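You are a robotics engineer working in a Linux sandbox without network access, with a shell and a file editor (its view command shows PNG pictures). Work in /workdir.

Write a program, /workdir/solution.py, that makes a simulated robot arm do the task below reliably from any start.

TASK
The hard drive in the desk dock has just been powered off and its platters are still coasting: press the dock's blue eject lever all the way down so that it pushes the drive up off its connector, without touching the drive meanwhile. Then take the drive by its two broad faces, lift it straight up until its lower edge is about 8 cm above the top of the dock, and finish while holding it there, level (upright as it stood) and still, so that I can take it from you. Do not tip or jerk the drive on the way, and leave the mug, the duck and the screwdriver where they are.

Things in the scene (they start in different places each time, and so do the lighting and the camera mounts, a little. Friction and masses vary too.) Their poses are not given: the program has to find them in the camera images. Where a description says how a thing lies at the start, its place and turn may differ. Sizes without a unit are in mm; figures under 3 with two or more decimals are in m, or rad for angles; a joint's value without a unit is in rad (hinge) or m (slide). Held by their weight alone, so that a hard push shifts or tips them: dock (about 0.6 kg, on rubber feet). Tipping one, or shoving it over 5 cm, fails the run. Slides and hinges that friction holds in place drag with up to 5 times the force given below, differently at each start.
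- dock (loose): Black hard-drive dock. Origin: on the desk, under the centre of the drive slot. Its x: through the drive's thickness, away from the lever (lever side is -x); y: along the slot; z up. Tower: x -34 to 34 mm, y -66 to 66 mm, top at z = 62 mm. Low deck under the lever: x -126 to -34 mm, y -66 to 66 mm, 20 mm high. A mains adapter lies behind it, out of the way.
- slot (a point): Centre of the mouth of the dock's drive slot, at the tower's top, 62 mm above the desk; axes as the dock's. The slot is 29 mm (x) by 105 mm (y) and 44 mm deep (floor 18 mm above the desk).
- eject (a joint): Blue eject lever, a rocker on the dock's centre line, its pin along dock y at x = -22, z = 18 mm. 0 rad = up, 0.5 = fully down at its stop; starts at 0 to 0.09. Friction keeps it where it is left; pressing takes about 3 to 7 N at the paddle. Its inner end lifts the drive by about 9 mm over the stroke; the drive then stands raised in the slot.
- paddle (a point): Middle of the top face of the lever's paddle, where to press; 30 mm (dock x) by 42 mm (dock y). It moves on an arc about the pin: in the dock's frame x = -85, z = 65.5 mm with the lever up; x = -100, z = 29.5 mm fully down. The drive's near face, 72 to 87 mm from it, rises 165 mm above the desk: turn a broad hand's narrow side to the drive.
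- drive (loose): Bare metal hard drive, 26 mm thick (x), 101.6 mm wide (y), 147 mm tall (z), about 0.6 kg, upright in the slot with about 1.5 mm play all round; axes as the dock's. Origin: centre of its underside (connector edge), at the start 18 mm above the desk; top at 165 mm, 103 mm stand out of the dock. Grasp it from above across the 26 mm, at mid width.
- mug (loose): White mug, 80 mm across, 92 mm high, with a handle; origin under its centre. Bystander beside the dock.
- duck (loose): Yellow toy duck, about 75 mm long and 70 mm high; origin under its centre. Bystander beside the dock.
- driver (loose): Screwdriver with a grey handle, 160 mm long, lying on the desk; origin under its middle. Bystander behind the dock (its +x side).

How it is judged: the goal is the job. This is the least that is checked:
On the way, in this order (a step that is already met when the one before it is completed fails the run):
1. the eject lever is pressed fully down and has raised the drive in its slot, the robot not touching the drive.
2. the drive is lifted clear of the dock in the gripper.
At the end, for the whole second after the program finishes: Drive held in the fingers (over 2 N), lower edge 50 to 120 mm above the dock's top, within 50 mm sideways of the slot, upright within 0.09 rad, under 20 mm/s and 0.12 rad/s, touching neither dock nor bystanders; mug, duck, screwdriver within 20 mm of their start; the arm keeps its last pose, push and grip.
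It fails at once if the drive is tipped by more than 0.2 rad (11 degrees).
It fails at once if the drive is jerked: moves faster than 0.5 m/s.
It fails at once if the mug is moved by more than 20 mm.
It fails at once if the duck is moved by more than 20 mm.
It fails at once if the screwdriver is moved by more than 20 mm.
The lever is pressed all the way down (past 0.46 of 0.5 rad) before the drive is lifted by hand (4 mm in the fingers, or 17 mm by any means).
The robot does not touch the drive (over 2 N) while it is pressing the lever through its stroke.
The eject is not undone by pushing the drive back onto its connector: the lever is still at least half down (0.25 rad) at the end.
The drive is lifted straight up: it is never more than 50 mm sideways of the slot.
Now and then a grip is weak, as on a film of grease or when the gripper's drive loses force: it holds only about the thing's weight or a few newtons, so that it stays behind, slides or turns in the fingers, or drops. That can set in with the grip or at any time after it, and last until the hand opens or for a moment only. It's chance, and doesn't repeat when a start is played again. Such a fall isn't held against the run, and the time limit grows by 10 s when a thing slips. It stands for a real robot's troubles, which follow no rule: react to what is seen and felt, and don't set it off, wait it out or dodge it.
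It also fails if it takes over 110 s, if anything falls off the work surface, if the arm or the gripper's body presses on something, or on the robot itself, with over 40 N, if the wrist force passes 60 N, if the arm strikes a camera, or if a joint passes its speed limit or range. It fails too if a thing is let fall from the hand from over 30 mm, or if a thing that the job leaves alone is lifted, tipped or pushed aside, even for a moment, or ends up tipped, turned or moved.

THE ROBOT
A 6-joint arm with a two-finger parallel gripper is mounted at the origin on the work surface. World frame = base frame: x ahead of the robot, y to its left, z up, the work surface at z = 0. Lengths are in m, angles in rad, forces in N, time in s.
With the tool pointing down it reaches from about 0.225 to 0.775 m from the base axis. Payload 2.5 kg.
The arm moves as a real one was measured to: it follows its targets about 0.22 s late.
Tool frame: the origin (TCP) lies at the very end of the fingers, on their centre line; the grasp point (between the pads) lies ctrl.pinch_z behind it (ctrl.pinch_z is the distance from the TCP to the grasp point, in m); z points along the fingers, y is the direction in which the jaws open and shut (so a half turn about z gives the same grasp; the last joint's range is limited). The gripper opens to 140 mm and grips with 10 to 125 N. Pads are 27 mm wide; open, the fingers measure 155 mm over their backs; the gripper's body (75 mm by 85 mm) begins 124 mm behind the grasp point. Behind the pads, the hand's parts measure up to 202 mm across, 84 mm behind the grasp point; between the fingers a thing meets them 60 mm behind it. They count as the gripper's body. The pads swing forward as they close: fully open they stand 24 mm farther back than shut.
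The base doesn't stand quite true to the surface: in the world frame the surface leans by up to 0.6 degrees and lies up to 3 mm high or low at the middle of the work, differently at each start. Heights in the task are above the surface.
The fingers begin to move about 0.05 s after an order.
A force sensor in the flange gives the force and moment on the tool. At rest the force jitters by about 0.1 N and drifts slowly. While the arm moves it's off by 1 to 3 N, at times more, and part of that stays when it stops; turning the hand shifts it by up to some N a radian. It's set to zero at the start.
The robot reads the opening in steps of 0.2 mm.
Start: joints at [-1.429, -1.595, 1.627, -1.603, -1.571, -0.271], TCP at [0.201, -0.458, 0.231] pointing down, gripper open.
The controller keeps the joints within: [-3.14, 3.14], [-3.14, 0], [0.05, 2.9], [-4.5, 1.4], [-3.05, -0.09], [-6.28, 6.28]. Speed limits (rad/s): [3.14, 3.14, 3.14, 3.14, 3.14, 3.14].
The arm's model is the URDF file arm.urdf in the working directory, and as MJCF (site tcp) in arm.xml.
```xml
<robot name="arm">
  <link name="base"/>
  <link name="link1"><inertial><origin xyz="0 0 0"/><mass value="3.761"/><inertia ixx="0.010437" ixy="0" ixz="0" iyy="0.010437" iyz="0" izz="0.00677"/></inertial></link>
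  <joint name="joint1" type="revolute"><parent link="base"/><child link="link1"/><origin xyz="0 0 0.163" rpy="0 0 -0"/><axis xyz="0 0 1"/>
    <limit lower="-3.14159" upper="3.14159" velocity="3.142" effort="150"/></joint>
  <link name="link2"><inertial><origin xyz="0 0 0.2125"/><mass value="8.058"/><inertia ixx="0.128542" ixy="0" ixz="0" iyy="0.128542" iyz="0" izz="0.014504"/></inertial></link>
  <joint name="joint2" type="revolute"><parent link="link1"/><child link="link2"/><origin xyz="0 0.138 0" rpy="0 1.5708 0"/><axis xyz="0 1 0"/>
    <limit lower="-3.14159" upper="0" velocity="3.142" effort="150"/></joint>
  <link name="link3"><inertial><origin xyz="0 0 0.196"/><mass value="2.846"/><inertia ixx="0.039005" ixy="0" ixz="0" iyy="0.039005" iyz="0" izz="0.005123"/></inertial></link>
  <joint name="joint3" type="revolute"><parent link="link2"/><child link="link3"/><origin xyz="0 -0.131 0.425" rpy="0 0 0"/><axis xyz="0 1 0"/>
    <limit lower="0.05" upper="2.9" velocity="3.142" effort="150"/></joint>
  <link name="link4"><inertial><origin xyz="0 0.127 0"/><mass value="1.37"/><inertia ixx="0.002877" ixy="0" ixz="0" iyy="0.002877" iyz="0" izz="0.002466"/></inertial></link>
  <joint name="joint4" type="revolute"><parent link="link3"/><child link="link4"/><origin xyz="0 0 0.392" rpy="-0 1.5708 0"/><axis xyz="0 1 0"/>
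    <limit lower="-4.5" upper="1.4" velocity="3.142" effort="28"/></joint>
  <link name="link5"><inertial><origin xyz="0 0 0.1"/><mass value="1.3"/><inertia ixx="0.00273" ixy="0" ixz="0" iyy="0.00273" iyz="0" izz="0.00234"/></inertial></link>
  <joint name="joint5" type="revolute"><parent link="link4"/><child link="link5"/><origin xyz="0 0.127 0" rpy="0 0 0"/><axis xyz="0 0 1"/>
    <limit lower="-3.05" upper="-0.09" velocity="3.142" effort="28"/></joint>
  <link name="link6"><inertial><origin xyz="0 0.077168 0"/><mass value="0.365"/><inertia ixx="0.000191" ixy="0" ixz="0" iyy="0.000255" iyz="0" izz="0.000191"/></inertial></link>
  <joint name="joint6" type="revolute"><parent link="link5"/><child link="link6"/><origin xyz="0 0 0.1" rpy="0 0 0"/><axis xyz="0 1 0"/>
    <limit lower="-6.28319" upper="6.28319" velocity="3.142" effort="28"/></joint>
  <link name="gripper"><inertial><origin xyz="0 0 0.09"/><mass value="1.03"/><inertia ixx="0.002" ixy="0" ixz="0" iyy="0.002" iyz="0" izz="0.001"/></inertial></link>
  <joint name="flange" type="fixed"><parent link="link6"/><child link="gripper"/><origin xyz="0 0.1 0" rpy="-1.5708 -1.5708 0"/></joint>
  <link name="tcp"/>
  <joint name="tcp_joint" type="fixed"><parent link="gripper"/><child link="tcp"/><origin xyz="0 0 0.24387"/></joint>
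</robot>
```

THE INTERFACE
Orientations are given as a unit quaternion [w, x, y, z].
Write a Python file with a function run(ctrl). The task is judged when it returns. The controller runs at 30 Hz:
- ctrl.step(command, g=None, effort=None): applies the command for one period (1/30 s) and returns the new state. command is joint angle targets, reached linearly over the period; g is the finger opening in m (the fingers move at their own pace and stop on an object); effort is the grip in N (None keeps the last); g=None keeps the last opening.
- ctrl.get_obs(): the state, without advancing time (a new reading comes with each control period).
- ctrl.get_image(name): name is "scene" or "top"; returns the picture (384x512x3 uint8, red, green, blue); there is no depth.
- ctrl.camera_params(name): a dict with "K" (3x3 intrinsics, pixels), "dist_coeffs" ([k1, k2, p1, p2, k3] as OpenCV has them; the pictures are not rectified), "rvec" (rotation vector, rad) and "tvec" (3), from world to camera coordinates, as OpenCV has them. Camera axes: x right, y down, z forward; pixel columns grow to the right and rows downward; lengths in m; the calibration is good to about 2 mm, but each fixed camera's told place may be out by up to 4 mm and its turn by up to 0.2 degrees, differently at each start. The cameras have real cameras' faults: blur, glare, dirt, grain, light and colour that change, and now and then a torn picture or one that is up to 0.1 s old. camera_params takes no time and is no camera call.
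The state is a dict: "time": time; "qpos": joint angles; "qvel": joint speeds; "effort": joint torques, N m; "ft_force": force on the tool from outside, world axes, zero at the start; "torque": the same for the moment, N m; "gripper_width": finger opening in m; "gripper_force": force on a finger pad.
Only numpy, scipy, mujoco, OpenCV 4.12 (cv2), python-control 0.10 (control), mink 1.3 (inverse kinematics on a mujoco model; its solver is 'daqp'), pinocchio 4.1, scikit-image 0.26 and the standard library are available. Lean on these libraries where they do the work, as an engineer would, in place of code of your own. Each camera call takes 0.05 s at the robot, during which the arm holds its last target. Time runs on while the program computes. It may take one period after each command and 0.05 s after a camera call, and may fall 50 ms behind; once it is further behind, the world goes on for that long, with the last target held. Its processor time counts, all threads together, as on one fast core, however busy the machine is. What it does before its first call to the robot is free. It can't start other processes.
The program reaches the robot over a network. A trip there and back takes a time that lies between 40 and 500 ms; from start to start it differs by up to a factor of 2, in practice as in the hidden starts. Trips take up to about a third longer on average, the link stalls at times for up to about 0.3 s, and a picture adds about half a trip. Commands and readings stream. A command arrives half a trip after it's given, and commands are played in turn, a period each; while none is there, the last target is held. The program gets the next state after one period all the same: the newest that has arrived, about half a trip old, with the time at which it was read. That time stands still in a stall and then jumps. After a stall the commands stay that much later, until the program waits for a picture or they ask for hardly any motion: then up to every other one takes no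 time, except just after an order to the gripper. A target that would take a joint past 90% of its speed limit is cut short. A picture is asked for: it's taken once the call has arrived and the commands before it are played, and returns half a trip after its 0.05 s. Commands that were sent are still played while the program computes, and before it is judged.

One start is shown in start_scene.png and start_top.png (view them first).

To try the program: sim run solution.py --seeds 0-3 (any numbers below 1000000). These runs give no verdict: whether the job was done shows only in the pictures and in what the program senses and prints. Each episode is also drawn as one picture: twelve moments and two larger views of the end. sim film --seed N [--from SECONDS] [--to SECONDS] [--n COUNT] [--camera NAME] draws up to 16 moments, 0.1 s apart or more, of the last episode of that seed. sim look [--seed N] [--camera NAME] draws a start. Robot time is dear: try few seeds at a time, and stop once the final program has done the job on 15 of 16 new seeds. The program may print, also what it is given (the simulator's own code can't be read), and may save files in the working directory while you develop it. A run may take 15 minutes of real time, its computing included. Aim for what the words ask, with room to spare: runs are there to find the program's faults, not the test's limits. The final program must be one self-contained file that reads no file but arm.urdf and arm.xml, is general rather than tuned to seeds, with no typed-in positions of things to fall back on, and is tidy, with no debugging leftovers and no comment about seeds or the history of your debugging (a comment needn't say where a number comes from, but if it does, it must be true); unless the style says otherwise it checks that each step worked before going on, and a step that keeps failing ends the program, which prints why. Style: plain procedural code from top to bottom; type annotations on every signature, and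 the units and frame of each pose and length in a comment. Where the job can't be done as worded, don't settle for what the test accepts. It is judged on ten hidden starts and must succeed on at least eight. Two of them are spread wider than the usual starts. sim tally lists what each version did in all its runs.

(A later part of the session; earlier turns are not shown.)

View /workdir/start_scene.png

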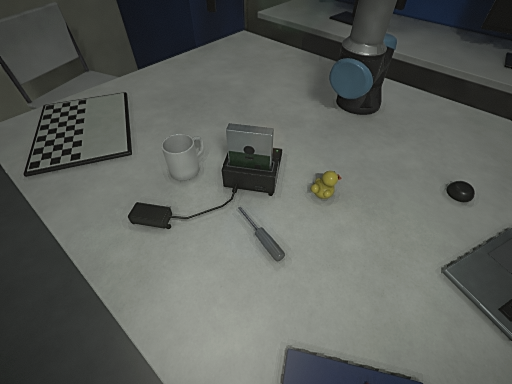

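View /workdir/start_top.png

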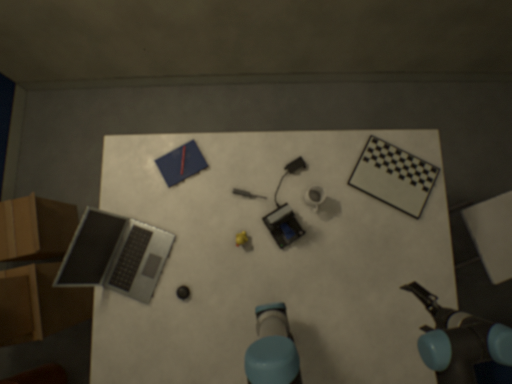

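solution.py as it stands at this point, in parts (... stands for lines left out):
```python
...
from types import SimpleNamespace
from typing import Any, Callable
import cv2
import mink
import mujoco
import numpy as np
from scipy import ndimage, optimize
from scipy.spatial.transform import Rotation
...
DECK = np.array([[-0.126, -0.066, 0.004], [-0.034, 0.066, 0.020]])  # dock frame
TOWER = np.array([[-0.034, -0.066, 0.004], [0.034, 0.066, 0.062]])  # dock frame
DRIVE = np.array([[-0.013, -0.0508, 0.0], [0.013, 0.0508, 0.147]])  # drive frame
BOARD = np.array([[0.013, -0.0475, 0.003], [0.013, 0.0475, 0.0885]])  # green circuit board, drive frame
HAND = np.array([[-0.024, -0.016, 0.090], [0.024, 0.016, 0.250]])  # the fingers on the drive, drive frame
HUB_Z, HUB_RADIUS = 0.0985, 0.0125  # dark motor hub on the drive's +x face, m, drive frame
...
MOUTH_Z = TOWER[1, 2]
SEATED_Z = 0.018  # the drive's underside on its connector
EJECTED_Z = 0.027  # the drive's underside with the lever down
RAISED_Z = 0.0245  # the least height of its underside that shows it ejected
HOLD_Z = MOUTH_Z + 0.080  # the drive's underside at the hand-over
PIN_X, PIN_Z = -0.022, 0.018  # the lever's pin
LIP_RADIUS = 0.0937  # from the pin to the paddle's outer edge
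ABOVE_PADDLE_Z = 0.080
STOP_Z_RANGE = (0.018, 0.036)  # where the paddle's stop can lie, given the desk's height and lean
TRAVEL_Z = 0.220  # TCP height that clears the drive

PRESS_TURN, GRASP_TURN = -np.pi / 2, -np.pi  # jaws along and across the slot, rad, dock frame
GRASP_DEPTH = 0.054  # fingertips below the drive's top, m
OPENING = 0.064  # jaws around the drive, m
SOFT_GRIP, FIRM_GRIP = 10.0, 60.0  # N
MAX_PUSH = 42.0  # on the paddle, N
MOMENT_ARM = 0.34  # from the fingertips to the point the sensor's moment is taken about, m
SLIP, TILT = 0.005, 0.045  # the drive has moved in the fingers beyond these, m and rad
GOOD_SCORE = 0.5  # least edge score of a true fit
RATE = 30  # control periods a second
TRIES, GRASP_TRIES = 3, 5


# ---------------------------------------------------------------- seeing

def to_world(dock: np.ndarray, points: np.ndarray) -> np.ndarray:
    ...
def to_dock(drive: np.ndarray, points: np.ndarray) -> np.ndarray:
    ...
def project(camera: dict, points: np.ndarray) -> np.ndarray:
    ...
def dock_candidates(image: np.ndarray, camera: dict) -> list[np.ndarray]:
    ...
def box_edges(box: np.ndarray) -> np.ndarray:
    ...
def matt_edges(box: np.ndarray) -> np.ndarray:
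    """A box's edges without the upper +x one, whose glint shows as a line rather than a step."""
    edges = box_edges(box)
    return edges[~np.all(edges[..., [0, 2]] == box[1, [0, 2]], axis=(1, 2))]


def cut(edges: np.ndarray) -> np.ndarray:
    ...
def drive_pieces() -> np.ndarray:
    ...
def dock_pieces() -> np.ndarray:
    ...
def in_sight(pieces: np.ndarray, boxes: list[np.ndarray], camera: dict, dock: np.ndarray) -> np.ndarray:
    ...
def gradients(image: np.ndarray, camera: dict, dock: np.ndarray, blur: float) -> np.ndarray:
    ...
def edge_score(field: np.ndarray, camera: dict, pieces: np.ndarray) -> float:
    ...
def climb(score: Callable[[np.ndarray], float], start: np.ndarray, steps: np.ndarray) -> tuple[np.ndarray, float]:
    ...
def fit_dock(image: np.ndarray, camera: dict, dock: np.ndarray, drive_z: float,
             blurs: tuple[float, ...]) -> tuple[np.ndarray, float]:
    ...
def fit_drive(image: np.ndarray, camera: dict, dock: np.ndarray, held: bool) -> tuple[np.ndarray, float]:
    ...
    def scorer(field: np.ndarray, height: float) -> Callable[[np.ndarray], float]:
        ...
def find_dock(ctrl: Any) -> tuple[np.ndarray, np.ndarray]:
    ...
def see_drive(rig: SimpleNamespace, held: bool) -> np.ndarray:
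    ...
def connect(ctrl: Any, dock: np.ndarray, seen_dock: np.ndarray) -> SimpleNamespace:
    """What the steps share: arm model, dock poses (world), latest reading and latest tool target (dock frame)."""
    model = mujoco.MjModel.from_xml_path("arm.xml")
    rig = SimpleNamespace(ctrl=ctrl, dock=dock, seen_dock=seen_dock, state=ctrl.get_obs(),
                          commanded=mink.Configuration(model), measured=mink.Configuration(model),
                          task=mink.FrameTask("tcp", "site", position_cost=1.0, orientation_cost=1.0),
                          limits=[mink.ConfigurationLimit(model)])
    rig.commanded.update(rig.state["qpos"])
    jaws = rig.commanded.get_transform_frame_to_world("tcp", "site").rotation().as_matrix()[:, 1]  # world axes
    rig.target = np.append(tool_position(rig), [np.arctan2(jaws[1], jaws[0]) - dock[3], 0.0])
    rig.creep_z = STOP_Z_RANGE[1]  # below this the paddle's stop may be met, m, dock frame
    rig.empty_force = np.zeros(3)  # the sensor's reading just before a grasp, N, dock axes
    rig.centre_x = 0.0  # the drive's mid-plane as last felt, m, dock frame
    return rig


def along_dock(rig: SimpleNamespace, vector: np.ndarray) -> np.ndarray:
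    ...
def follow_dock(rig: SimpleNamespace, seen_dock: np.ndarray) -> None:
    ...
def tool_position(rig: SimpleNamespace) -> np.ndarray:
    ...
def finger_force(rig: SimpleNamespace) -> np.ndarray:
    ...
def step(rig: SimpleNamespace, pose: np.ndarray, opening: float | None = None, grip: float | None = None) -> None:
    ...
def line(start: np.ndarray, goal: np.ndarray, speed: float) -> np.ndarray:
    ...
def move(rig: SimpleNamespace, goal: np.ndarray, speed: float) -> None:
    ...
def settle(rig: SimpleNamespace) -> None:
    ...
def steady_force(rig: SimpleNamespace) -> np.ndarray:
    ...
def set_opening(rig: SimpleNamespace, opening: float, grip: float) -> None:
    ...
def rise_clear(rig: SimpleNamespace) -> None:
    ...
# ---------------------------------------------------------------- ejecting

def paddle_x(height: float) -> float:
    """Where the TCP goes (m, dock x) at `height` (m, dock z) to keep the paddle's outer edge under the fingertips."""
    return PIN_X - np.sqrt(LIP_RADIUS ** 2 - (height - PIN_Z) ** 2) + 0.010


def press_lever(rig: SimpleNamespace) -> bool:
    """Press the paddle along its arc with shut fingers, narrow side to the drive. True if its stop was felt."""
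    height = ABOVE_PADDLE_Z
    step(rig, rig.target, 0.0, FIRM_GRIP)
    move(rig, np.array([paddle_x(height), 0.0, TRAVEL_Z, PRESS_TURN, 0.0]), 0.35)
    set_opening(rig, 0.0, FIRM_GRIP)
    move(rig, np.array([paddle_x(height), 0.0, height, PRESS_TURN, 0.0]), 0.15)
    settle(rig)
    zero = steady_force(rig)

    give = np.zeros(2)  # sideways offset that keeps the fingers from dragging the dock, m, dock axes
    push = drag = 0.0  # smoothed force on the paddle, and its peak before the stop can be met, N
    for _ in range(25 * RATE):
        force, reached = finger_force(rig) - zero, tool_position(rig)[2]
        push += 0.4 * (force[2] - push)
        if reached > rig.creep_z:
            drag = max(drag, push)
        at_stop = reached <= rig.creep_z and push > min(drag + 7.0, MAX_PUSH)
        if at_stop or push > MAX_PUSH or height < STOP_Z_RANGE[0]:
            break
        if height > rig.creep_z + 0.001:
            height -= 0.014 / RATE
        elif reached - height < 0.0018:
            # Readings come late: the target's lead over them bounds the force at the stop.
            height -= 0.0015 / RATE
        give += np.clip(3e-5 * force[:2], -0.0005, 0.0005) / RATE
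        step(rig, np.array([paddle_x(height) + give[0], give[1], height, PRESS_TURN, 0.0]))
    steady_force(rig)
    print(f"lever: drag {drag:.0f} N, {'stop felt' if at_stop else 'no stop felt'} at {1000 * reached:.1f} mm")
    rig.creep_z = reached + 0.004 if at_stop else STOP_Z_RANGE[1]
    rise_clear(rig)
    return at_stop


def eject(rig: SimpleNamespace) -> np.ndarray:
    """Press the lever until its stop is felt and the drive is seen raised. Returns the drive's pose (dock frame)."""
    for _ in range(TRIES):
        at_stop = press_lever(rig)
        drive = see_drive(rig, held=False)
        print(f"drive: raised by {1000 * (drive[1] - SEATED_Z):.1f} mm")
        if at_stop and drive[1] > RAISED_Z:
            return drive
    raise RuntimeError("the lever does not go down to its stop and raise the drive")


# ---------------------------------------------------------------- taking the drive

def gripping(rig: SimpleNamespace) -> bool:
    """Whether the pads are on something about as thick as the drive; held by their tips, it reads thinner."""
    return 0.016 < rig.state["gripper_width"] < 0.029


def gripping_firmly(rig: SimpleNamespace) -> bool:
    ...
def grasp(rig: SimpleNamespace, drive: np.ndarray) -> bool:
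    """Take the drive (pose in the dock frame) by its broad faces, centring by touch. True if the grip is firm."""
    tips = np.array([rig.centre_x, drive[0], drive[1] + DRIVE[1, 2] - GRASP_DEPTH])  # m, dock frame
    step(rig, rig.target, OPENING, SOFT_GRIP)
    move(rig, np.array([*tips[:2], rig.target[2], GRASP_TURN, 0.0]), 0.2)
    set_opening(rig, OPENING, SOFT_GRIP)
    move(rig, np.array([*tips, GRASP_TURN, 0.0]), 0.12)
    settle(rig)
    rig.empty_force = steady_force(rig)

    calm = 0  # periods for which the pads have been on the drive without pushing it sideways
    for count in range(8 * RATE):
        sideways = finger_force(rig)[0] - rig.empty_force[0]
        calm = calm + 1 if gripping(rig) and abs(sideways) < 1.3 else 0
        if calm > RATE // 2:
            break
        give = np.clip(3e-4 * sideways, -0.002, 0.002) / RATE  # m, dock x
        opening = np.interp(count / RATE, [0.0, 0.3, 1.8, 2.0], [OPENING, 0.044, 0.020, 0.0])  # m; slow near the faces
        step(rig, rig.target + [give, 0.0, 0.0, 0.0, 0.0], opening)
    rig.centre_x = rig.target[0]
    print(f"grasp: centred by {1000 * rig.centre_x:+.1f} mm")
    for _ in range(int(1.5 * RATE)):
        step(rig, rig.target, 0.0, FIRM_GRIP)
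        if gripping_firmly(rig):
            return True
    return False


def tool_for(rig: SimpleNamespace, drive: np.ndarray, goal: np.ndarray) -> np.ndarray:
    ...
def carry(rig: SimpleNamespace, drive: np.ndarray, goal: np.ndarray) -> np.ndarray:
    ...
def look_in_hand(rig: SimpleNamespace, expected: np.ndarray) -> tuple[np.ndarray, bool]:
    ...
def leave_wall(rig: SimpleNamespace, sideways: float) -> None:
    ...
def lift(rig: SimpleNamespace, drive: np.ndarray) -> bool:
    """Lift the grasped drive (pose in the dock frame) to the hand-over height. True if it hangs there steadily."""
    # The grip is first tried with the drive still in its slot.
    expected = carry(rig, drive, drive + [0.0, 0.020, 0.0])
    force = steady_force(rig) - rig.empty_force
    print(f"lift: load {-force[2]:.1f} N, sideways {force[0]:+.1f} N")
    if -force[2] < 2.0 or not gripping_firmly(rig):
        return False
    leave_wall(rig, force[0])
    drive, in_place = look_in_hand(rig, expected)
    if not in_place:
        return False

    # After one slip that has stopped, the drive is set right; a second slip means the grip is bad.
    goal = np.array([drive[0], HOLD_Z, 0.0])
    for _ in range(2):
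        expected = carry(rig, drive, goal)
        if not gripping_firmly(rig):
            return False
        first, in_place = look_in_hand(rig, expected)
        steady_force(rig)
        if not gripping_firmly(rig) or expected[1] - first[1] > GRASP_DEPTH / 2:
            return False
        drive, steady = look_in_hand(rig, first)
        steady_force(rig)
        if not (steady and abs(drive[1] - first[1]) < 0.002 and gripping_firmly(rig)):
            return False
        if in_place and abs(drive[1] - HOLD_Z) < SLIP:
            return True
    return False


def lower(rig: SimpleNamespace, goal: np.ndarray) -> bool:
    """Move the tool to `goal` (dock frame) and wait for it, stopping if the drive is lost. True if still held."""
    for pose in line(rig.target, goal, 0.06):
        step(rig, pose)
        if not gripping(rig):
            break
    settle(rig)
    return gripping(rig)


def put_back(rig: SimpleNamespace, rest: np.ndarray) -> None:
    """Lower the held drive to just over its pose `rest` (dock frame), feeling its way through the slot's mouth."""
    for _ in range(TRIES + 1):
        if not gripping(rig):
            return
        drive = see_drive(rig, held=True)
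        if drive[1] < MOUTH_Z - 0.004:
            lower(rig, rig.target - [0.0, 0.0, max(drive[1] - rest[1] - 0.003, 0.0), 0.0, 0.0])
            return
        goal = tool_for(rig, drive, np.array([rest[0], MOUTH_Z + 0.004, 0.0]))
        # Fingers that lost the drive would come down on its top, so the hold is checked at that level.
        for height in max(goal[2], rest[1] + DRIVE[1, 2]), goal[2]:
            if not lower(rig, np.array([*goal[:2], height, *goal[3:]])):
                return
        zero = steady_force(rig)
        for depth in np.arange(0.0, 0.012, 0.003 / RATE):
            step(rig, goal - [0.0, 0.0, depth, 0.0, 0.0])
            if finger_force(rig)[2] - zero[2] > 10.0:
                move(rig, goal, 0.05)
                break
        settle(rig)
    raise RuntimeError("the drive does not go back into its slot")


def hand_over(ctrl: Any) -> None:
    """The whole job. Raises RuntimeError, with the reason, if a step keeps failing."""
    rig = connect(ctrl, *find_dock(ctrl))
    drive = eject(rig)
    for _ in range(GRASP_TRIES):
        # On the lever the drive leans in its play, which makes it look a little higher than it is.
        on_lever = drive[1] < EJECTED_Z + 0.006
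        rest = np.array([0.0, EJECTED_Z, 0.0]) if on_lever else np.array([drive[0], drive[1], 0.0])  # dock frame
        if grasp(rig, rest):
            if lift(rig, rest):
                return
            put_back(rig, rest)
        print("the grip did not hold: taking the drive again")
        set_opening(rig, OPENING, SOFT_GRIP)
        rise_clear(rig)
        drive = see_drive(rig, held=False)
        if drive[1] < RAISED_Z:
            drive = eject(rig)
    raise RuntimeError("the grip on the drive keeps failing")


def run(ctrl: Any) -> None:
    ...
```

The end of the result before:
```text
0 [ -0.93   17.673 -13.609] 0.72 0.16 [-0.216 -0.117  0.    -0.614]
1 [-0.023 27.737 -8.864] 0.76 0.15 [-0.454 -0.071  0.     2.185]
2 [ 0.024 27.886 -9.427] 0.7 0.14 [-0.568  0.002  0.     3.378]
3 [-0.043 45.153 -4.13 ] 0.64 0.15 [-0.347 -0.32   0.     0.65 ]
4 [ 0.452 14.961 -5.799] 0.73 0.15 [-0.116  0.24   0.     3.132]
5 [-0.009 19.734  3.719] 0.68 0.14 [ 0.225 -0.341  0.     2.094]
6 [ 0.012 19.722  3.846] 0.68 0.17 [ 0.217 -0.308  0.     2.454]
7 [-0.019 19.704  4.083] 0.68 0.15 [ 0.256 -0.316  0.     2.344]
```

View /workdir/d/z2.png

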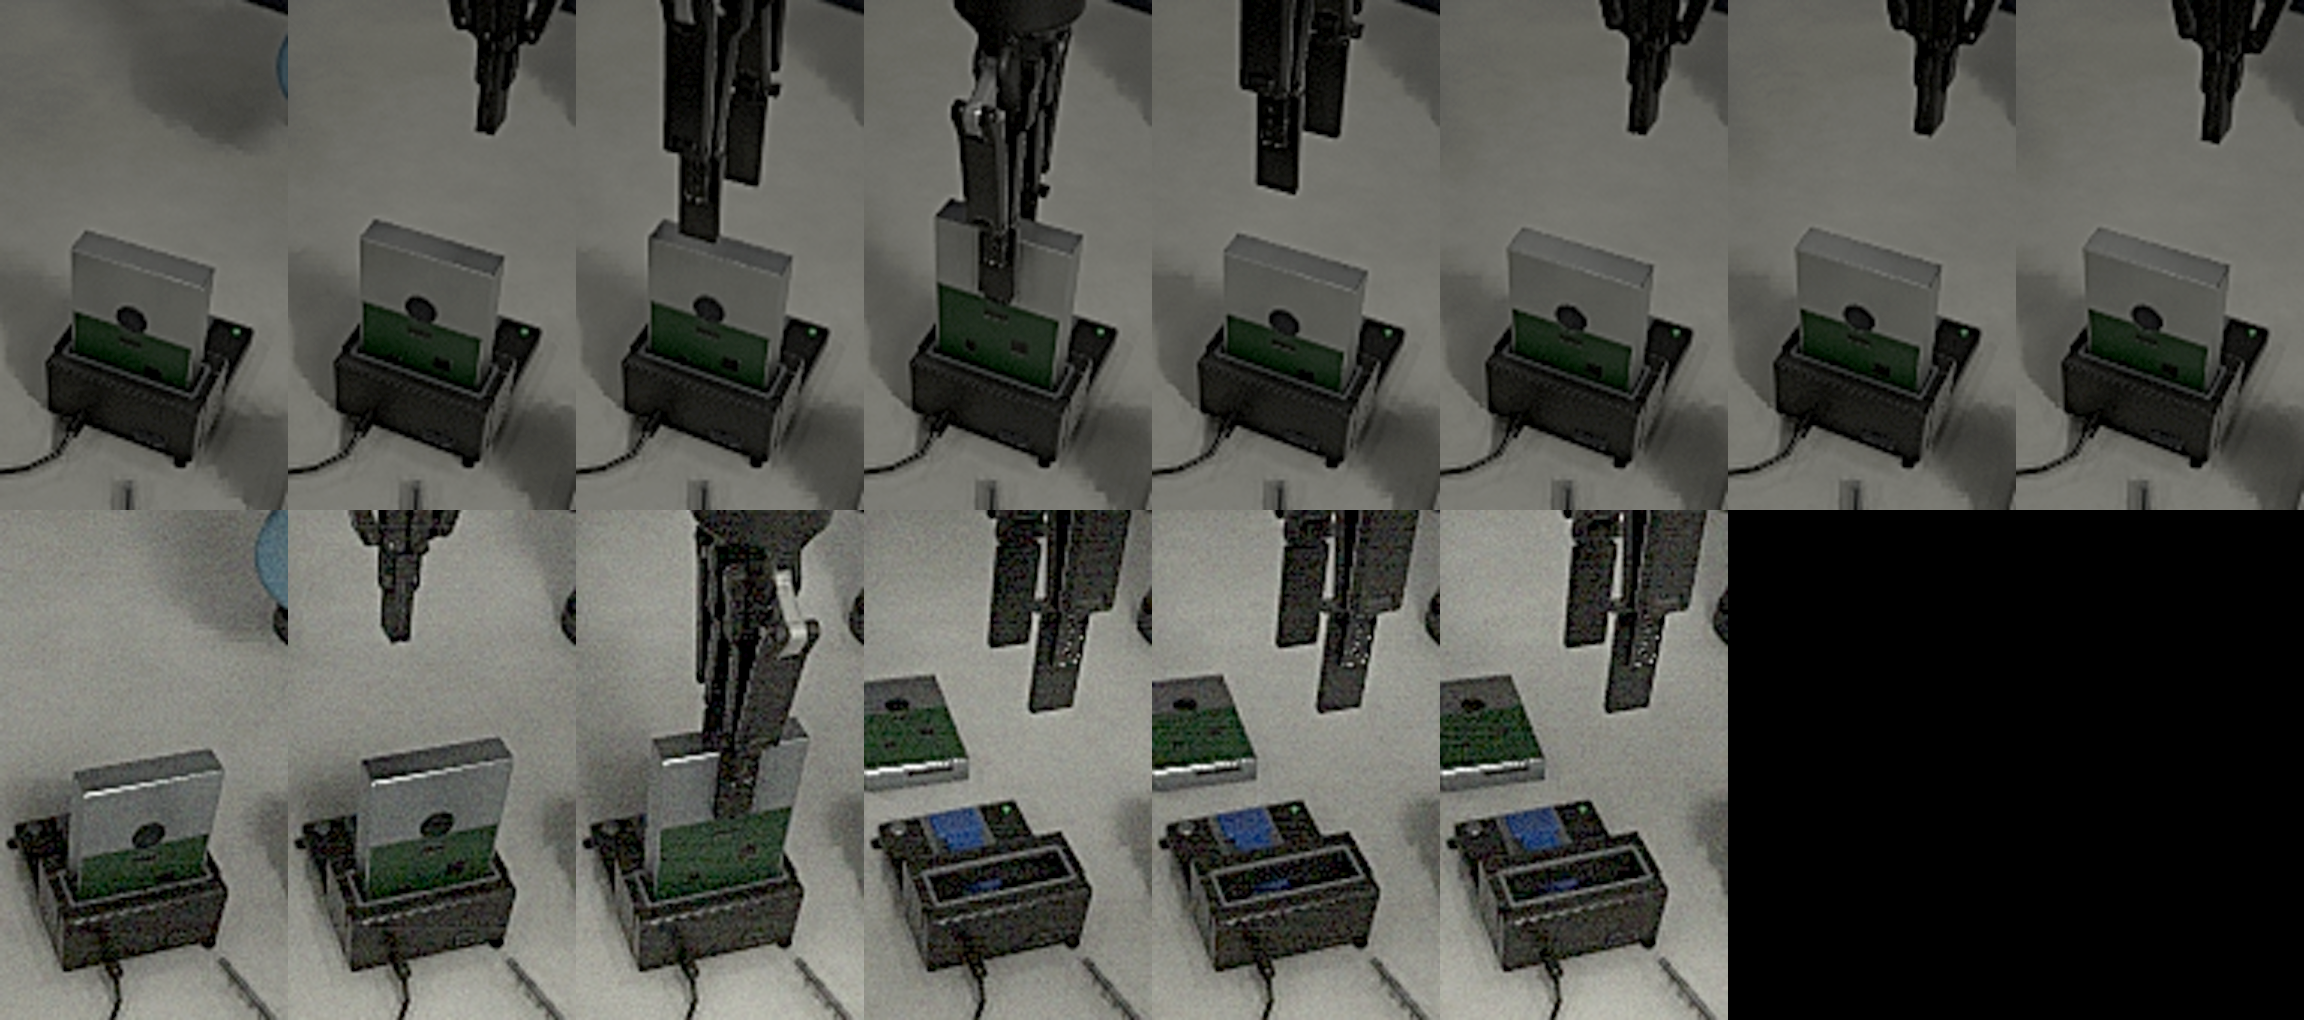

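```bash
cd /workdir; cat > tlean.py <<'E'
from solution import *
import glob,pickle
np.set_printoptions(precision=1,suppress=True,linewidth=200)
P=drive_pieces()
for f in sorted(glob.glob('d/log_*')+glob.glob('d/old/log_*')):
    D=pickle.load(open(f,'rb')); C=D['cam']; I={n:[(k,i) for k,m,i in D['I'] if m==n] for n in C}; R=[]; cam=C['scene']
    for p in dock_candidates(I['top'][0][1],C['top']):
        pt,a=fit_dock(I['top'][0][1],C['top'],p,.018,(1.5,.7)); R.append(fit_dock(I['scene'][0][1],cam,pt,.018,(3,1.5,.7)))
    ps=max(R,key=lambda r:r[1])[0]; out=[]
    for k,i in I['scene']:
        if k and 0.02<D['L'][k-1][3]['gripper_width']<.03: continue
        d,s=fit_drive(i,cam,ps,False)
        if s<.5: out.append(f'lost {s:.2f}'); continue
        F=gradients(i,cam,ps,.7); sh=P[in_sight(P+[0,0,d[1]],[TOWER,DRIVE+[0,0,d[1]]],cam,ps)]
        def sc(p):
            q=(to_dock(p,sh)-[0,0,.045])@Rotation.from_euler('y',p[3]).as_matrix().T+[0,0,.045]
            return edge_score(F,cam,to_world(ps,q))
        e,s2=max((climb(sc,np.append(d+[0,l*.07,0],l),np.diag([.001,.001,.015,.02])) for l in(-.06,0,.06)),key=lambda r:r[1])
        out.append(f'{d[1]*1e3:.1f}->{e[1]*1e3:.1f}/{e[3]:+.2f}({s:.2f})')
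    print(f[-12:],*out)
E
python tlean.py
```

```text
25389508.pkl 17.7->16.1/-0.02(0.72) 27.7->26.3/-0.02(0.76) 27.9->26.2/-0.02(0.70) 15.0->15.6/+0.01(0.73) 19.7->25.7/+0.07(0.68) 19.7->25.8/+0.07(0.68) 19.7->25.8/+0.07(0.68)
25432799.pkl 17.9->15.1/-0.03(0.69) 28.2->24.5/-0.04(0.65) lost 0.36 lost 0.33 lost 0.25
25474205.pkl 17.9->16.8/-0.01(0.69) 28.1->26.7/-0.02(0.76) 21.2->19.8/-0.02(0.76) 26.9->26.6/-0.00(0.75)
24283269.pkl 17.8->18.0/+0.00(0.81) 27.9->25.7/-0.03(0.76) 27.8->25.6/-0.03(0.81) 27.7->24.9/-0.03(0.69)
24285646.pkl 17.7->17.0/-0.01(0.68) 28.1->27.3/-0.01(0.64) 28.1->27.2/-0.01(0.69) 27.6->32.6/+0.03(0.53)
24643396.pkl 18.2->20.1/+0.02(0.73) 28.9->33.9/+0.05(0.72)
24643570.pkl 18.4->20.7/+0.02(0.78) 28.8->29.1/+0.00(0.79)
24645053.pkl 18.3->17.8/-0.01(0.81) 28.6->29.8/+0.01(0.84)
24645108.pkl 18.0->16.7/-0.02(0.83) 27.9->26.0/-0.02(0.88)
24739396.pkl 18.5->20.7/+0.02(0.82) 29.1->28.9/-0.00(0.87)
24849371.pkl 17.8->16.4/-0.01(0.77) 27.8->25.3/-0.03(0.81) 29.2->25.3/-0.04(0.82) 29.6->25.0/-0.05(0.82) 21.6->17.1/-0.05(0.82) 26.9->24.6/-0.03(0.81)
24927528.pkl 17.7->12.6/-0.07(0.66) 27.7->22.8/-0.06(0.70) 30.0->24.0/-0.08(0.73)
25042220.pkl 17.7->16.1/-0.02(0.72) 27.7->26.3/-0.02(0.76) lost 0.38 lost 0.38 lost 0.38
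25086342.pkl 18.4->21.9/+0.04(0.60) 29.0->28.1/-0.01(0.62)
25131449.pkl 18.5->21.5/+0.03(0.78) 28.6->32.1/+0.04(0.79)
```

```bash
cd /workdir; python - <<'E'
s=open('solution.py').read()
def R(a,b):
    global s
    assert s.count(a)==1,(a,s.count(a)); s=s.replace(a,b)
R('GOOD_SCORE = 0.5 ','GOOD_SCORE = 0.44 ')
R('OPENING = 0.064','OPENING = 0.076')
R('[0.0, 0.3, 1.8, 2.0], [OPENING, 0.044, 0.020, 0.0])  # m; slow near the faces','[0.0, 0.6, 2.2, 2.4], [OPENING, 0.046, 0.020, 0.0])  # m')
R('''    calm = 0  #''','''    # The jaws shut softly, slowest near the faces, while the hand gives way to any sideways push.
    calm = 0  #''')
R('''def press_lever(rig: SimpleNamespace) -> bool:
    """Press the paddle along its arc with shut fingers, narrow side to the drive. True if its stop was felt."""
''','''def press_lever(rig: SimpleNamespace) -> tuple[bool, float]:
    """Press the paddle along its arc with shut fingers, narrow side to the drive.

    Returns whether the stop was felt, and the force (N) that the stroke took before it.
    """
''')
R('''    return at_stop
''','''    return at_stop, drag
''')
a=s.index('def eject('); b=s.index('# ---------------------------------------------------------------- taking')
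s=s[:a]+'''def eject(rig: SimpleNamespace) -> None:
    """Press the lever down to its stop, and make sure that it was the lever."""
    for _ in range(TRIES):
        at_stop, drag = press_lever(rig)
        drive = see_drive(rig, held=False)
        print(f"drive: looks raised by {1000 * (drive[1] - SEATED_Z):.1f} mm")
        # A drive leaning towards the camera looks lower than it is, so the felt stroke counts as well.
        rig.lever_found |= drag > 2.5 or drive[1] > RAISED_Z
        if at_stop and rig.lever_found:
            return
    raise RuntimeError("the lever does not go down to its stop")


'''+s[b:]
R('''    rig.creep_z = STOP_Z_RANGE[1]  #''','''    rig.lever_found = False  # whether a press has been felt or seen to move the lever
    rig.creep_z = STOP_Z_RANGE[1]  #''')
a=s.index('    # After one slip'); b=s.index('def lower(')
s=s[:a]+'''    # After one slip that has stopped, the drive is set right; a second slip means the grip is bad.
    goal = np.array([drive[0], HOLD_Z, 0.0])
    for _ in range(2):
        expected = carry(rig, drive, goal)
        if not gripping_firmly(rig):
            return False
        drive, in_place = look_in_hand(rig, expected)
        load = rig.empty_force[2] - steady_force(rig)[2]
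        if load < LEAST_LOAD or not gripping_firmly(rig) or expected[1] - drive[1] > GRASP_DEPTH / 2:
            return False
        if in_place and abs(drive[1] - HOLD_Z) < SLIP:
            return True
        if abs(see_drive(rig, held=True)[1] - drive[1]) > 0.002:
            return False
    return False


'''+s[b:]
R('-force[2] < 2.0','-force[2] < LEAST_LOAD')
R('MAX_PUSH = ','LEAST_LOAD = 2.0  # the hanging drive pulls at least this, sensor error included, N\nMAX_PUSH = ')
R('''def put_back(rig: SimpleNamespace, rest: np.ndarray) -> None:
    """Lower the held drive to just over its pose `rest` (dock frame), feeling its way through the slot's mouth."""
    for _ in range(TRIES + 1):
        if not gripping(rig):
            return
''','''def put_back(rig: SimpleNamespace, rest: np.ndarray) -> bool:
    """Lower the held drive to just over its pose `rest` (dock frame), feeling its way through the slot's mouth.

    Returns False if the drive fell instead, so that it may have knocked the lever up.
    """
    for _ in range(TRIES + 1):
        if not gripping(rig):
            return False
''')
R('''            lower(rig, rig.target - [0.0, 0.0, max(drive[1] - rest[1] - 0.003, 0.0), 0.0, 0.0])
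            return
''','''            held = lower(rig, rig.target - [0.0, 0.0, max(drive[1] - rest[1] - 0.003, 0.0), 0.0, 0.0])
            return held and see_drive(rig, held=True)[1] > RAISED_Z
''')
R('''*goal[3:]])):
                return
''','''*goal[3:]])):
                return False
''')
a=s.index('    drive = eject(rig)\n    for'); b=s.index('def run(')
s=s[:a]+'''    in_slot = np.array([0.0, EJECTED_Z, 0.0])  # the ejected drive's pose, dock frame
    rest, lever_down = in_slot, False
    for _ in range(GRASP_TRIES):
        if not lever_down:
            eject(rig)
            lever_down = True
        if grasp(rig, rest):
            if lift(rig, rest):
                return
            lever_down = put_back(rig, rest)
        print("the grip did not hold: taking the drive again")
        set_opening(rig, OPENING, SOFT_GRIP)
        rise_clear(rig)
        drive = see_drive(rig, held=False)
        caught_high = drive[1] > EJECTED_Z + 0.012  # stuck in the slot's mouth, clear of the lever
        rest = np.array([drive[0], drive[1], 0.0]) if caught_high else in_slot
        lever_down |= caught_high
    raise RuntimeError("the grip on the drive keeps failing")


'''+s[b:]
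open('solution.py','w').write(s)
E
sed -n '/^def find_dock/,$p' solution.py; awk 'length>120' solution.py; python -m pyflakes solution.py
```

```text
def find_dock(ctrl: Any) -> tuple[np.ndarray, np.ndarray]:
    """The dock's pose (world): the best estimate from both cameras, and as the scene camera has it."""
    top, scene = ctrl.camera_params("top"), ctrl.camera_params("scene")
    for _ in range(TRIES):
        top_image, scene_image = ctrl.get_image("top"), ctrl.get_image("scene")
        fits = []
        for rough in dock_candidates(top_image, top):
            from_top, _ = fit_dock(top_image, top, rough, SEATED_Z, (1.5, 0.7))
            fits.append((from_top, *fit_dock(scene_image, scene, from_top, SEATED_Z, (3.0, 1.5, 0.7))))
        from_top, from_scene, score = max(fits, key=lambda fit: fit[2])
        if score > GOOD_SCORE and np.all(abs(from_top - from_scene) < [0.02, 0.02, 0.02, 0.1]):
            # The two calibration errors average out; the nearer, sharper camera gives the yaw.
            return np.append((from_top + from_scene)[:3] / 2, from_scene[3]), from_scene
    raise RuntimeError("the two cameras do not agree on where the dock is")


def see_drive(rig: SimpleNamespace, held: bool) -> np.ndarray:
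    """The drive's pose (dock frame) from a new scene picture; with empty fingers, the dock's is renewed too."""
    camera = rig.ctrl.camera_params("scene")
    for _ in range(TRIES):
        image = rig.ctrl.get_image("scene")
        seen_dock = rig.seen_dock
        drive, score = fit_drive(image, camera, seen_dock, held)
        if not held:
            seen_dock, _ = fit_dock(image, camera, seen_dock, drive[1], (3.0, 1.5, 0.7))
            drive, score = fit_drive(image, camera, seen_dock, held)
        if score > GOOD_SCORE:
            follow_dock(rig, seen_dock)
            return drive
    raise RuntimeError("the drive is not to be seen upright in or over its slot")


# ---------------------------------------------------------------- moving

def connect(ctrl: Any, dock: np.ndarray, seen_dock: np.ndarray) -> SimpleNamespace:
    """What the steps share: arm model, dock poses (world), latest reading and latest tool target (dock frame)."""
    model = mujoco.MjModel.from_xml_path("arm.xml")
    rig = SimpleNamespace(ctrl=ctrl, dock=dock, seen_dock=seen_dock, state=ctrl.get_obs(),
                          commanded=mink.Configuration(model), measured=mink.Configuration(model),
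                          task=mink.FrameTask("tcp", "site", position_cost=1.0, orientation_cost=1.0),
                          limits=[mink.ConfigurationLimit(model)])
    rig.commanded.update(rig.state["qpos"])
    jaws = rig.commanded.get_transform_frame_to_world("tcp", "site").rotation().as_matrix()[:, 1]  # world axes
    rig.target = np.append(tool_position(rig), [np.arctan2(jaws[1], jaws[0]) - dock[3], 0.0])
    rig.lever_found = False  # whether a press has been felt or seen to move the lever
    rig.creep_z = STOP_Z_RANGE[1]  # below this the paddle's stop may be met, m, dock frame
    rig.empty_force = np.zeros(3)  # the sensor's reading just before a grasp, N, dock axes
    rig.centre_x = 0.0  # the drive's mid-plane as last felt, m, dock frame
    return rig


def along_dock(rig: SimpleNamespace, vector: np.ndarray) -> np.ndarray:
    """A vector in world axes -> dock axes."""
    return Rotation.from_euler("z", -rig.dock[3]).apply(vector)


def follow_dock(rig: SimpleNamespace, seen_dock: np.ndarray) -> None:
    """Shift the dock frame to where the scene camera now has the dock (world), leaving the tool where it is."""
    shift = seen_dock - rig.seen_dock
    position = to_world(rig.dock, rig.target[:3])
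    rig.dock, rig.seen_dock = rig.dock + shift, seen_dock
    rig.target = np.append(along_dock(rig, position - rig.dock[:3]), rig.target[3:] - [shift[3], 0.0])


def tool_position(rig: SimpleNamespace) -> np.ndarray:
    """The TCP at the latest reading, m, dock frame."""
    rig.measured.update(rig.state["qpos"])
    return along_dock(rig, rig.measured.get_transform_frame_to_world("tcp", "site").translation() - rig.dock[:3])


def finger_force(rig: SimpleNamespace) -> np.ndarray:
    """Force on the fingertips, N, dock axes, not zeroed. Sideways it comes from the moment, which is less noisy."""
    moment = along_dock(rig, rig.state["torque"])
    return np.array([-moment[1] / MOMENT_ARM, moment[0] / MOMENT_ARM, rig.state["ft_force"][2]])


def step(rig: SimpleNamespace, pose: np.ndarray, opening: float | None = None, grip: float | None = None) -> None:
    """Command a tool pose (dock frame) for one period, and optionally an opening (m) and a grip (N)."""
    attitude = (Rotation.from_euler("ZXZ", [rig.dock[3], pose[4], pose[3] + np.pi / 2])
                * Rotation.from_euler("x", np.pi))
    rig.task.set_target(mink.SE3.from_rotation_and_translation(mink.SO3.from_matrix(attitude.as_matrix()),
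                                                               to_world(rig.dock, pose[:3])))
    for _ in range(2):
        velocity = mink.solve_ik(rig.commanded, [rig.task], 1.0, "daqp", damping=1e-6, limits=rig.limits)
        rig.commanded.integrate_inplace(velocity, 1.0)
    rig.target = pose
    rig.state = rig.ctrl.step(rig.commanded.q, g=opening, effort=grip)


def line(start: np.ndarray, goal: np.ndarray, speed: float) -> np.ndarray:
    """Tool poses (dock frame), one a period, on a straight line with smooth ends; top speed in m/s."""
    change = goal - start
    duration = max(np.pi / 2 * np.linalg.norm(change[:3]) / speed, 1.3 * abs(change[3]), 12 * abs(change[4]), 0.3)
    phase = np.linspace(0, np.pi, int(duration * RATE) + 1)[1:]
    return start + np.outer((1 - np.cos(phase)) / 2, change)


def move(rig: SimpleNamespace, goal: np.ndarray, speed: float) -> None:
    """Send the tool straight to a pose (dock frame) at up to `speed` (m/s), without waiting for it."""
    for pose in line(rig.target, goal, speed):
        step(rig, pose)


def settle(rig: SimpleNamespace) -> None:
    """Wait until the readings show the tool at rest on its target."""
    for _ in range(3 * RATE):
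        step(rig, rig.target)
        if np.linalg.norm(tool_position(rig) - rig.target[:3]) < 0.002 and abs(rig.state["qvel"]).max() < 0.01:
            return
    raise RuntimeError("the arm does not reach its target")


def steady_force(rig: SimpleNamespace) -> np.ndarray:
    """The fingertip force (N, dock axes) averaged over a short hold."""
    samples = []
    for _ in range(RATE // 4):
        step(rig, rig.target)
        samples.append(finger_force(rig))
    return np.mean(samples, axis=0)


def set_opening(rig: SimpleNamespace, opening: float, grip: float) -> None:
    """Bring the free jaws to `opening` (m) with `grip` (N), and wait for it."""
    for _ in range(3 * RATE):
        step(rig, rig.target, opening, grip)
        if abs(rig.state["gripper_width"] - opening) < 0.003:
            return
    raise RuntimeError("the jaws do not reach their opening")


def rise_clear(rig: SimpleNamespace) -> None:
    """Raise the empty tool straight up to the travel height."""
    move(rig, np.array([*rig.target[:2], max(TRAVEL_Z, rig.target[2]), *rig.target[3:]]), 0.2)


# ---------------------------------------------------------------- ejecting

def paddle_x(height: float) -> float:
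    """Where the TCP goes (m, dock x) at `height` (m, dock z) to keep the paddle's outer edge under the fingertips."""
    return PIN_X - np.sqrt(LIP_RADIUS ** 2 - (height - PIN_Z) ** 2) + 0.010


def press_lever(rig: SimpleNamespace) -> tuple[bool, float]:
    """Press the paddle along its arc with shut fingers, narrow side to the drive.

    Returns whether the stop was felt, and the force (N) that the stroke took before it.
    """
    height = ABOVE_PADDLE_Z
    step(rig, rig.target, 0.0, FIRM_GRIP)
    move(rig, np.array([paddle_x(height), 0.0, TRAVEL_Z, PRESS_TURN, 0.0]), 0.35)
    set_opening(rig, 0.0, FIRM_GRIP)
    move(rig, np.array([paddle_x(height), 0.0, height, PRESS_TURN, 0.0]), 0.15)
    settle(rig)
    zero = steady_force(rig)

    give = np.zeros(2)  # sideways offset that keeps the fingers from dragging the dock, m, dock axes
    push = drag = 0.0  # smoothed force on the paddle, and its peak before the stop can be met, N
    for _ in range(25 * RATE):
        force, reached = finger_force(rig) - zero, tool_position(rig)[2]
        push += 0.4 * (force[2] - push)
        if reached > rig.creep_z:
            drag = max(drag, push)
        at_stop = reached <= rig.creep_z and push > min(drag + 7.0, MAX_PUSH)
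        if at_stop or push > MAX_PUSH or height < STOP_Z_RANGE[0]:
            break
        if height > rig.creep_z + 0.001:
            height -= 0.014 / RATE
        elif reached - height < 0.0018:
            # Readings come late: the target's lead over them bounds the force at the stop.
            height -= 0.0015 / RATE
        give += np.clip(3e-5 * force[:2], -0.0005, 0.0005) / RATE
        step(rig, np.array([paddle_x(height) + give[0], give[1], height, PRESS_TURN, 0.0]))
    steady_force(rig)
    print(f"lever: drag {drag:.0f} N, {'stop felt' if at_stop else 'no stop felt'} at {1000 * reached:.1f} mm")
    rig.creep_z = reached + 0.004 if at_stop else STOP_Z_RANGE[1]
    rise_clear(rig)
    return at_stop, drag


def eject(rig: SimpleNamespace) -> None:
    """Press the lever down to its stop, and make sure that it was the lever."""
    for _ in range(TRIES):
        at_stop, drag = press_lever(rig)
        drive = see_drive(rig, held=False)
        print(f"drive: looks raised by {1000 * (drive[1] - SEATED_Z):.1f} mm")
        # A drive leaning towards the camera looks lower than it is, so the felt stroke counts as well.
        rig.lever_found |= drag > 2.5 or drive[1] > RAISED_Z
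        if at_stop and rig.lever_found:
            return
    raise RuntimeError("the lever does not go down to its stop")


# ---------------------------------------------------------------- taking the drive

def gripping(rig: SimpleNamespace) -> bool:
    """Whether the pads are on something about as thick as the drive; held by their tips, it reads thinner."""
    return 0.016 < rig.state["gripper_width"] < 0.029


def gripping_firmly(rig: SimpleNamespace) -> bool:
    """Whether the pads are on the drive with about the force asked for."""
    return gripping(rig) and rig.state["gripper_force"] > 0.6 * FIRM_GRIP


def grasp(rig: SimpleNamespace, drive: np.ndarray) -> bool:
    """Take the drive (pose in the dock frame) by its broad faces, centring by touch. True if the grip is firm."""
    tips = np.array([rig.centre_x, drive[0], drive[1] + DRIVE[1, 2] - GRASP_DEPTH])  # m, dock frame
    step(rig, rig.target, OPENING, SOFT_GRIP)
    move(rig, np.array([*tips[:2], rig.target[2], GRASP_TURN, 0.0]), 0.2)
    set_opening(rig, OPENING, SOFT_GRIP)
    move(rig, np.array([*tips, GRASP_TURN, 0.0]), 0.12)
    settle(rig)
    rig.empty_force = steady_force(rig)

    # The jaws shut softly, slowest near the faces, while the hand gives way to any sideways push.
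    calm = 0  # periods for which the pads have been on the drive without pushing it sideways
    for count in range(8 * RATE):
        sideways = finger_force(rig)[0] - rig.empty_force[0]
        calm = calm + 1 if gripping(rig) and abs(sideways) < 1.3 else 0
        if calm > RATE // 2:
            break
        give = np.clip(3e-4 * sideways, -0.002, 0.002) / RATE  # m, dock x
        opening = np.interp(count / RATE, [0.0, 0.6, 2.2, 2.4], [OPENING, 0.046, 0.020, 0.0])  # m
        step(rig, rig.target + [give, 0.0, 0.0, 0.0, 0.0], opening)
    rig.centre_x = rig.target[0]
    print(f"grasp: centred by {1000 * rig.centre_x:+.1f} mm")
    for _ in range(int(1.5 * RATE)):
        step(rig, rig.target, 0.0, FIRM_GRIP)
        if gripping_firmly(rig):
            return True
    return False


def tool_for(rig: SimpleNamespace, drive: np.ndarray, goal: np.ndarray) -> np.ndarray:
    """The tool pose that takes the held drive from its present pose to `goal`; all in the dock frame."""
    roll = goal[2] - drive[2]
    reach = Rotation.from_euler("x", roll).apply(rig.target[:3] - [0.0, drive[0], drive[1]])
    return np.append(reach + [0.0, goal[0], goal[1]], rig.target[3:] + [0.0, roll])


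def carry(rig: SimpleNamespace, drive: np.ndarray, goal: np.ndarray) -> np.ndarray:
    """Move the held drive from its pose towards `goal`, stopping if the grip fails.

    Returns the pose it would have if it had not slipped. All poses are drive poses, dock frame.
    """
    path = line(rig.target, tool_for(rig, drive, goal), 0.05)
    start = rig.target
    for pose in path:
        step(rig, pose)
        if not gripping_firmly(rig):
            break
    settle(rig)
    done = np.linalg.norm(rig.target - start) / max(np.linalg.norm(path[-1] - start), 1e-9)
    return drive + done * (goal - drive)


def look_in_hand(rig: SimpleNamespace, expected: np.ndarray) -> tuple[np.ndarray, bool]:
    """The held drive's pose (dock frame) and whether it is still where `expected`, by the scene camera."""
    drive = see_drive(rig, held=True)
    print(f"drive: underside {1000 * (drive[1] - MOUTH_Z):+.0f} mm from the dock's top,"
          f" slipped {1000 * (expected[1] - drive[1]):.1f} mm, roll {drive[2]:+.3f} rad")
    if abs(drive[1] - expected[1]) < SLIP and abs(drive[2] - expected[2]) < TILT:
        return np.array([expected[0], drive[1], expected[2]]), True
    return drive, False


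def leave_wall(rig: SimpleNamespace, sideways: float) -> None:
    """If a slot wall pushes on the hanging drive (`sideways`, N, dock x), move it to the middle of its play."""
    touch = 0.5  # least force that counts as touching, N
    if abs(sideways) < touch:
        return
    away = np.sign(sideways)
    for _ in range(3 * RATE):
        step(rig, rig.target + [away * 0.001 / RATE, 0.0, 0.0, 0.0, 0.0])
        if away * (finger_force(rig)[0] - rig.empty_force[0]) < touch:
            break
    move(rig, np.array([tool_position(rig)[0] + away * 0.0012, *rig.target[1:]]), 0.01)


def lift(rig: SimpleNamespace, drive: np.ndarray) -> bool:
    """Lift the grasped drive (pose in the dock frame) to the hand-over height. True if it hangs there steadily."""
    # The grip is first tried with the drive still in its slot.
    expected = carry(rig, drive, drive + [0.0, 0.020, 0.0])
    force = steady_force(rig) - rig.empty_force
    print(f"lift: load {-force[2]:.1f} N, sideways {force[0]:+.1f} N")
    if -force[2] < LEAST_LOAD or not gripping_firmly(rig):
        return False
    leave_wall(rig, force[0])
    drive, in_place = look_in_hand(rig, expected)
    if not in_place:
        return False

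    # After one slip that has stopped, the drive is set right; a second slip means the grip is bad.
    goal = np.array([drive[0], HOLD_Z, 0.0])
    for _ in range(2):
        expected = carry(rig, drive, goal)
        if not gripping_firmly(rig):
            return False
        drive, in_place = look_in_hand(rig, expected)
        load = rig.empty_force[2] - steady_force(rig)[2]
        if load < LEAST_LOAD or not gripping_firmly(rig) or expected[1] - drive[1] > GRASP_DEPTH / 2:
            return False
        if in_place and abs(drive[1] - HOLD_Z) < SLIP:
            return True
        if abs(see_drive(rig, held=True)[1] - drive[1]) > 0.002:
            return False
    return False


def lower(rig: SimpleNamespace, goal: np.ndarray) -> bool:
    """Move the tool to `goal` (dock frame) and wait for it, stopping if the drive is lost. True if still held."""
    for pose in line(rig.target, goal, 0.06):
        step(rig, pose)
        if not gripping(rig):
            break
    settle(rig)
    return gripping(rig)


def put_back(rig: SimpleNamespace, rest: np.ndarray) -> bool:
    """Lower the held drive to just over its pose `rest` (dock frame), feeling its way through the slot's mouth.

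    Returns False if the drive fell instead, so that it may have knocked the lever up.
    """
    for _ in range(TRIES + 1):
        if not gripping(rig):
            return False
        drive = see_drive(rig, held=True)
        if drive[1] < MOUTH_Z - 0.004:
            held = lower(rig, rig.target - [0.0, 0.0, max(drive[1] - rest[1] - 0.003, 0.0), 0.0, 0.0])
            return held and see_drive(rig, held=True)[1] > RAISED_Z
        goal = tool_for(rig, drive, np.array([rest[0], MOUTH_Z + 0.004, 0.0]))
        # Fingers that lost the drive would come down on its top, so the hold is checked at that level.
        for height in max(goal[2], rest[1] + DRIVE[1, 2]), goal[2]:
            if not lower(rig, np.array([*goal[:2], height, *goal[3:]])):
                return False
        zero = steady_force(rig)
        for depth in np.arange(0.0, 0.012, 0.003 / RATE):
            step(rig, goal - [0.0, 0.0, depth, 0.0, 0.0])
            if finger_force(rig)[2] - zero[2] > 10.0:
                move(rig, goal, 0.05)
                break
        settle(rig)
    raise RuntimeError("the drive does not go back into its slot")


def hand_over(ctrl: Any) -> None:
    """The whole job. Raises RuntimeError, with the reason, if a step keeps failing."""
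    rig = connect(ctrl, *find_dock(ctrl))
    in_slot = np.array([0.0, EJECTED_Z, 0.0])  # the ejected drive's pose, dock frame
    rest, lever_down = in_slot, False
    for _ in range(GRASP_TRIES):
        if not lever_down:
            eject(rig)
            lever_down = True
        if grasp(rig, rest):
            if lift(rig, rest):
                return
            lever_down = put_back(rig, rest)
        print("the grip did not hold: taking the drive again")
        set_opening(rig, OPENING, SOFT_GRIP)
        rise_clear(rig)
        drive = see_drive(rig, held=False)
        caught_high = drive[1] > EJECTED_Z + 0.012  # stuck in the slot's mouth, clear of the lever
        rest = np.array([drive[0], drive[1], 0.0]) if caught_high else in_slot
        lever_down |= caught_high
    raise RuntimeError("the grip on the drive keeps failing")


def run(ctrl: Any) -> None:
    """Eject the drive, lift it and hold it; print why if that cannot be done."""
    try:
        hand_over(ctrl)
        print("done: the drive is held above the dock")
    except RuntimeError as reason:
        print(f"stopped: {reason}")
```

```bash
cd /workdir; python - <<'E'
s=open('solution.py').read()
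def R(a,b):
    global s
    assert s.count(a)==1,(a,s.count(a)); s=s.replace(a,b)
R('''        elif reached - height < 0.0018:
            # Readings come late: the target's lead over them bounds the force at the stop.
            height -= 0.0015 / RATE
''','''        else:
            # Readings come late: the target's lead over them sets how far the force overshoots at the stop.
            height -= (0.0015 if reached - height < 0.0018 else 0.0005) / RATE
''')
R('range(25 * RATE)','range(40 * RATE)')
R('''    steady_force(rig)
    print(f"lever''','''    for _ in range(RATE // 4):
        step(rig, rig.target)
    print(f"lever''')
R('''whose glint shows as a line rather than a step."""''','''whose glint shows as a line; (n, 2, 3), m, the box's frame."""''')
open('solution.py','w').write(s)
E
awk 'length>120' solution.py; mv d/log_* d/old
mk(){ (cat solution.py log_part.py; echo "_MODE=$2;_Z=$3"; cat fault_part.py) > $1; }
mk f2.py 10 .232; mk f3.py 2 .225; sim run f2.py --seeds 11-11;  sim run f3.py --seeds 17-17
```

```text
seed 11: ran (47.82 s, 2.54 s of it while the program computed)
  peaks (forces smoothed over 0.04 s; joint_speed as a share of its limit): {'wrist_N': 37.2, 'joint_speed': 0.4}
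  printed:
    lever: drag 12 N, stop felt at 25.2 mm
    drive: looks raised by 9.3 mm
    grasp: centred by +1.2 mm
    lift: load 7.3 N, sideways +0.6 N
    drive: underside -17 mm from the dock's top, slipped 2.1 mm, roll -0.007 rad
    the grip did not hold: taking the drive again
    stopped: the drive is not to be seen upright in or over its slot
    d/log_25659756.pkl
seed 11 drawn, picture: /workdir/pics/film_41_11.png
1 run
seed 17: ran (64.28 s, 2.07 s of it while the program computed)
  peaks (forces smoothed over 0.04 s; joint_speed as a share of its limit): {'wrist_N': 29.85, 'joint_speed': 0.42}
  printed:
    lever: drag 11 N, stop felt at 28.4 mm
    drive: looks raised by 10.7 mm
    grasp: centred by -0.5 mm
    lift: load 6.2 N, sideways +0.1 N
    drive: underside -16 mm from the dock's top, slipped 1.2 mm, roll -0.002 rad
    drive: underside +53 mm from the dock's top, slipped 27.2 mm, roll +0.002 rad
    the grip did not hold: taking the drive again
    grasp: centred by -0.5 mm
    lift: load 6.3 N, sideways +0.1 N
    drive: underside -17 mm from the dock's top, slipped 1.6 mm, roll +0.001 rad
    drive: underside +80 mm from the dock's top, slipped 0.0 mm, roll -0.002 rad
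    done: the drive is held above the dock
    d/log_25727275.pkl
seed 17 drawn, picture: /workdir/pics/film_42_17.png
1 run
```

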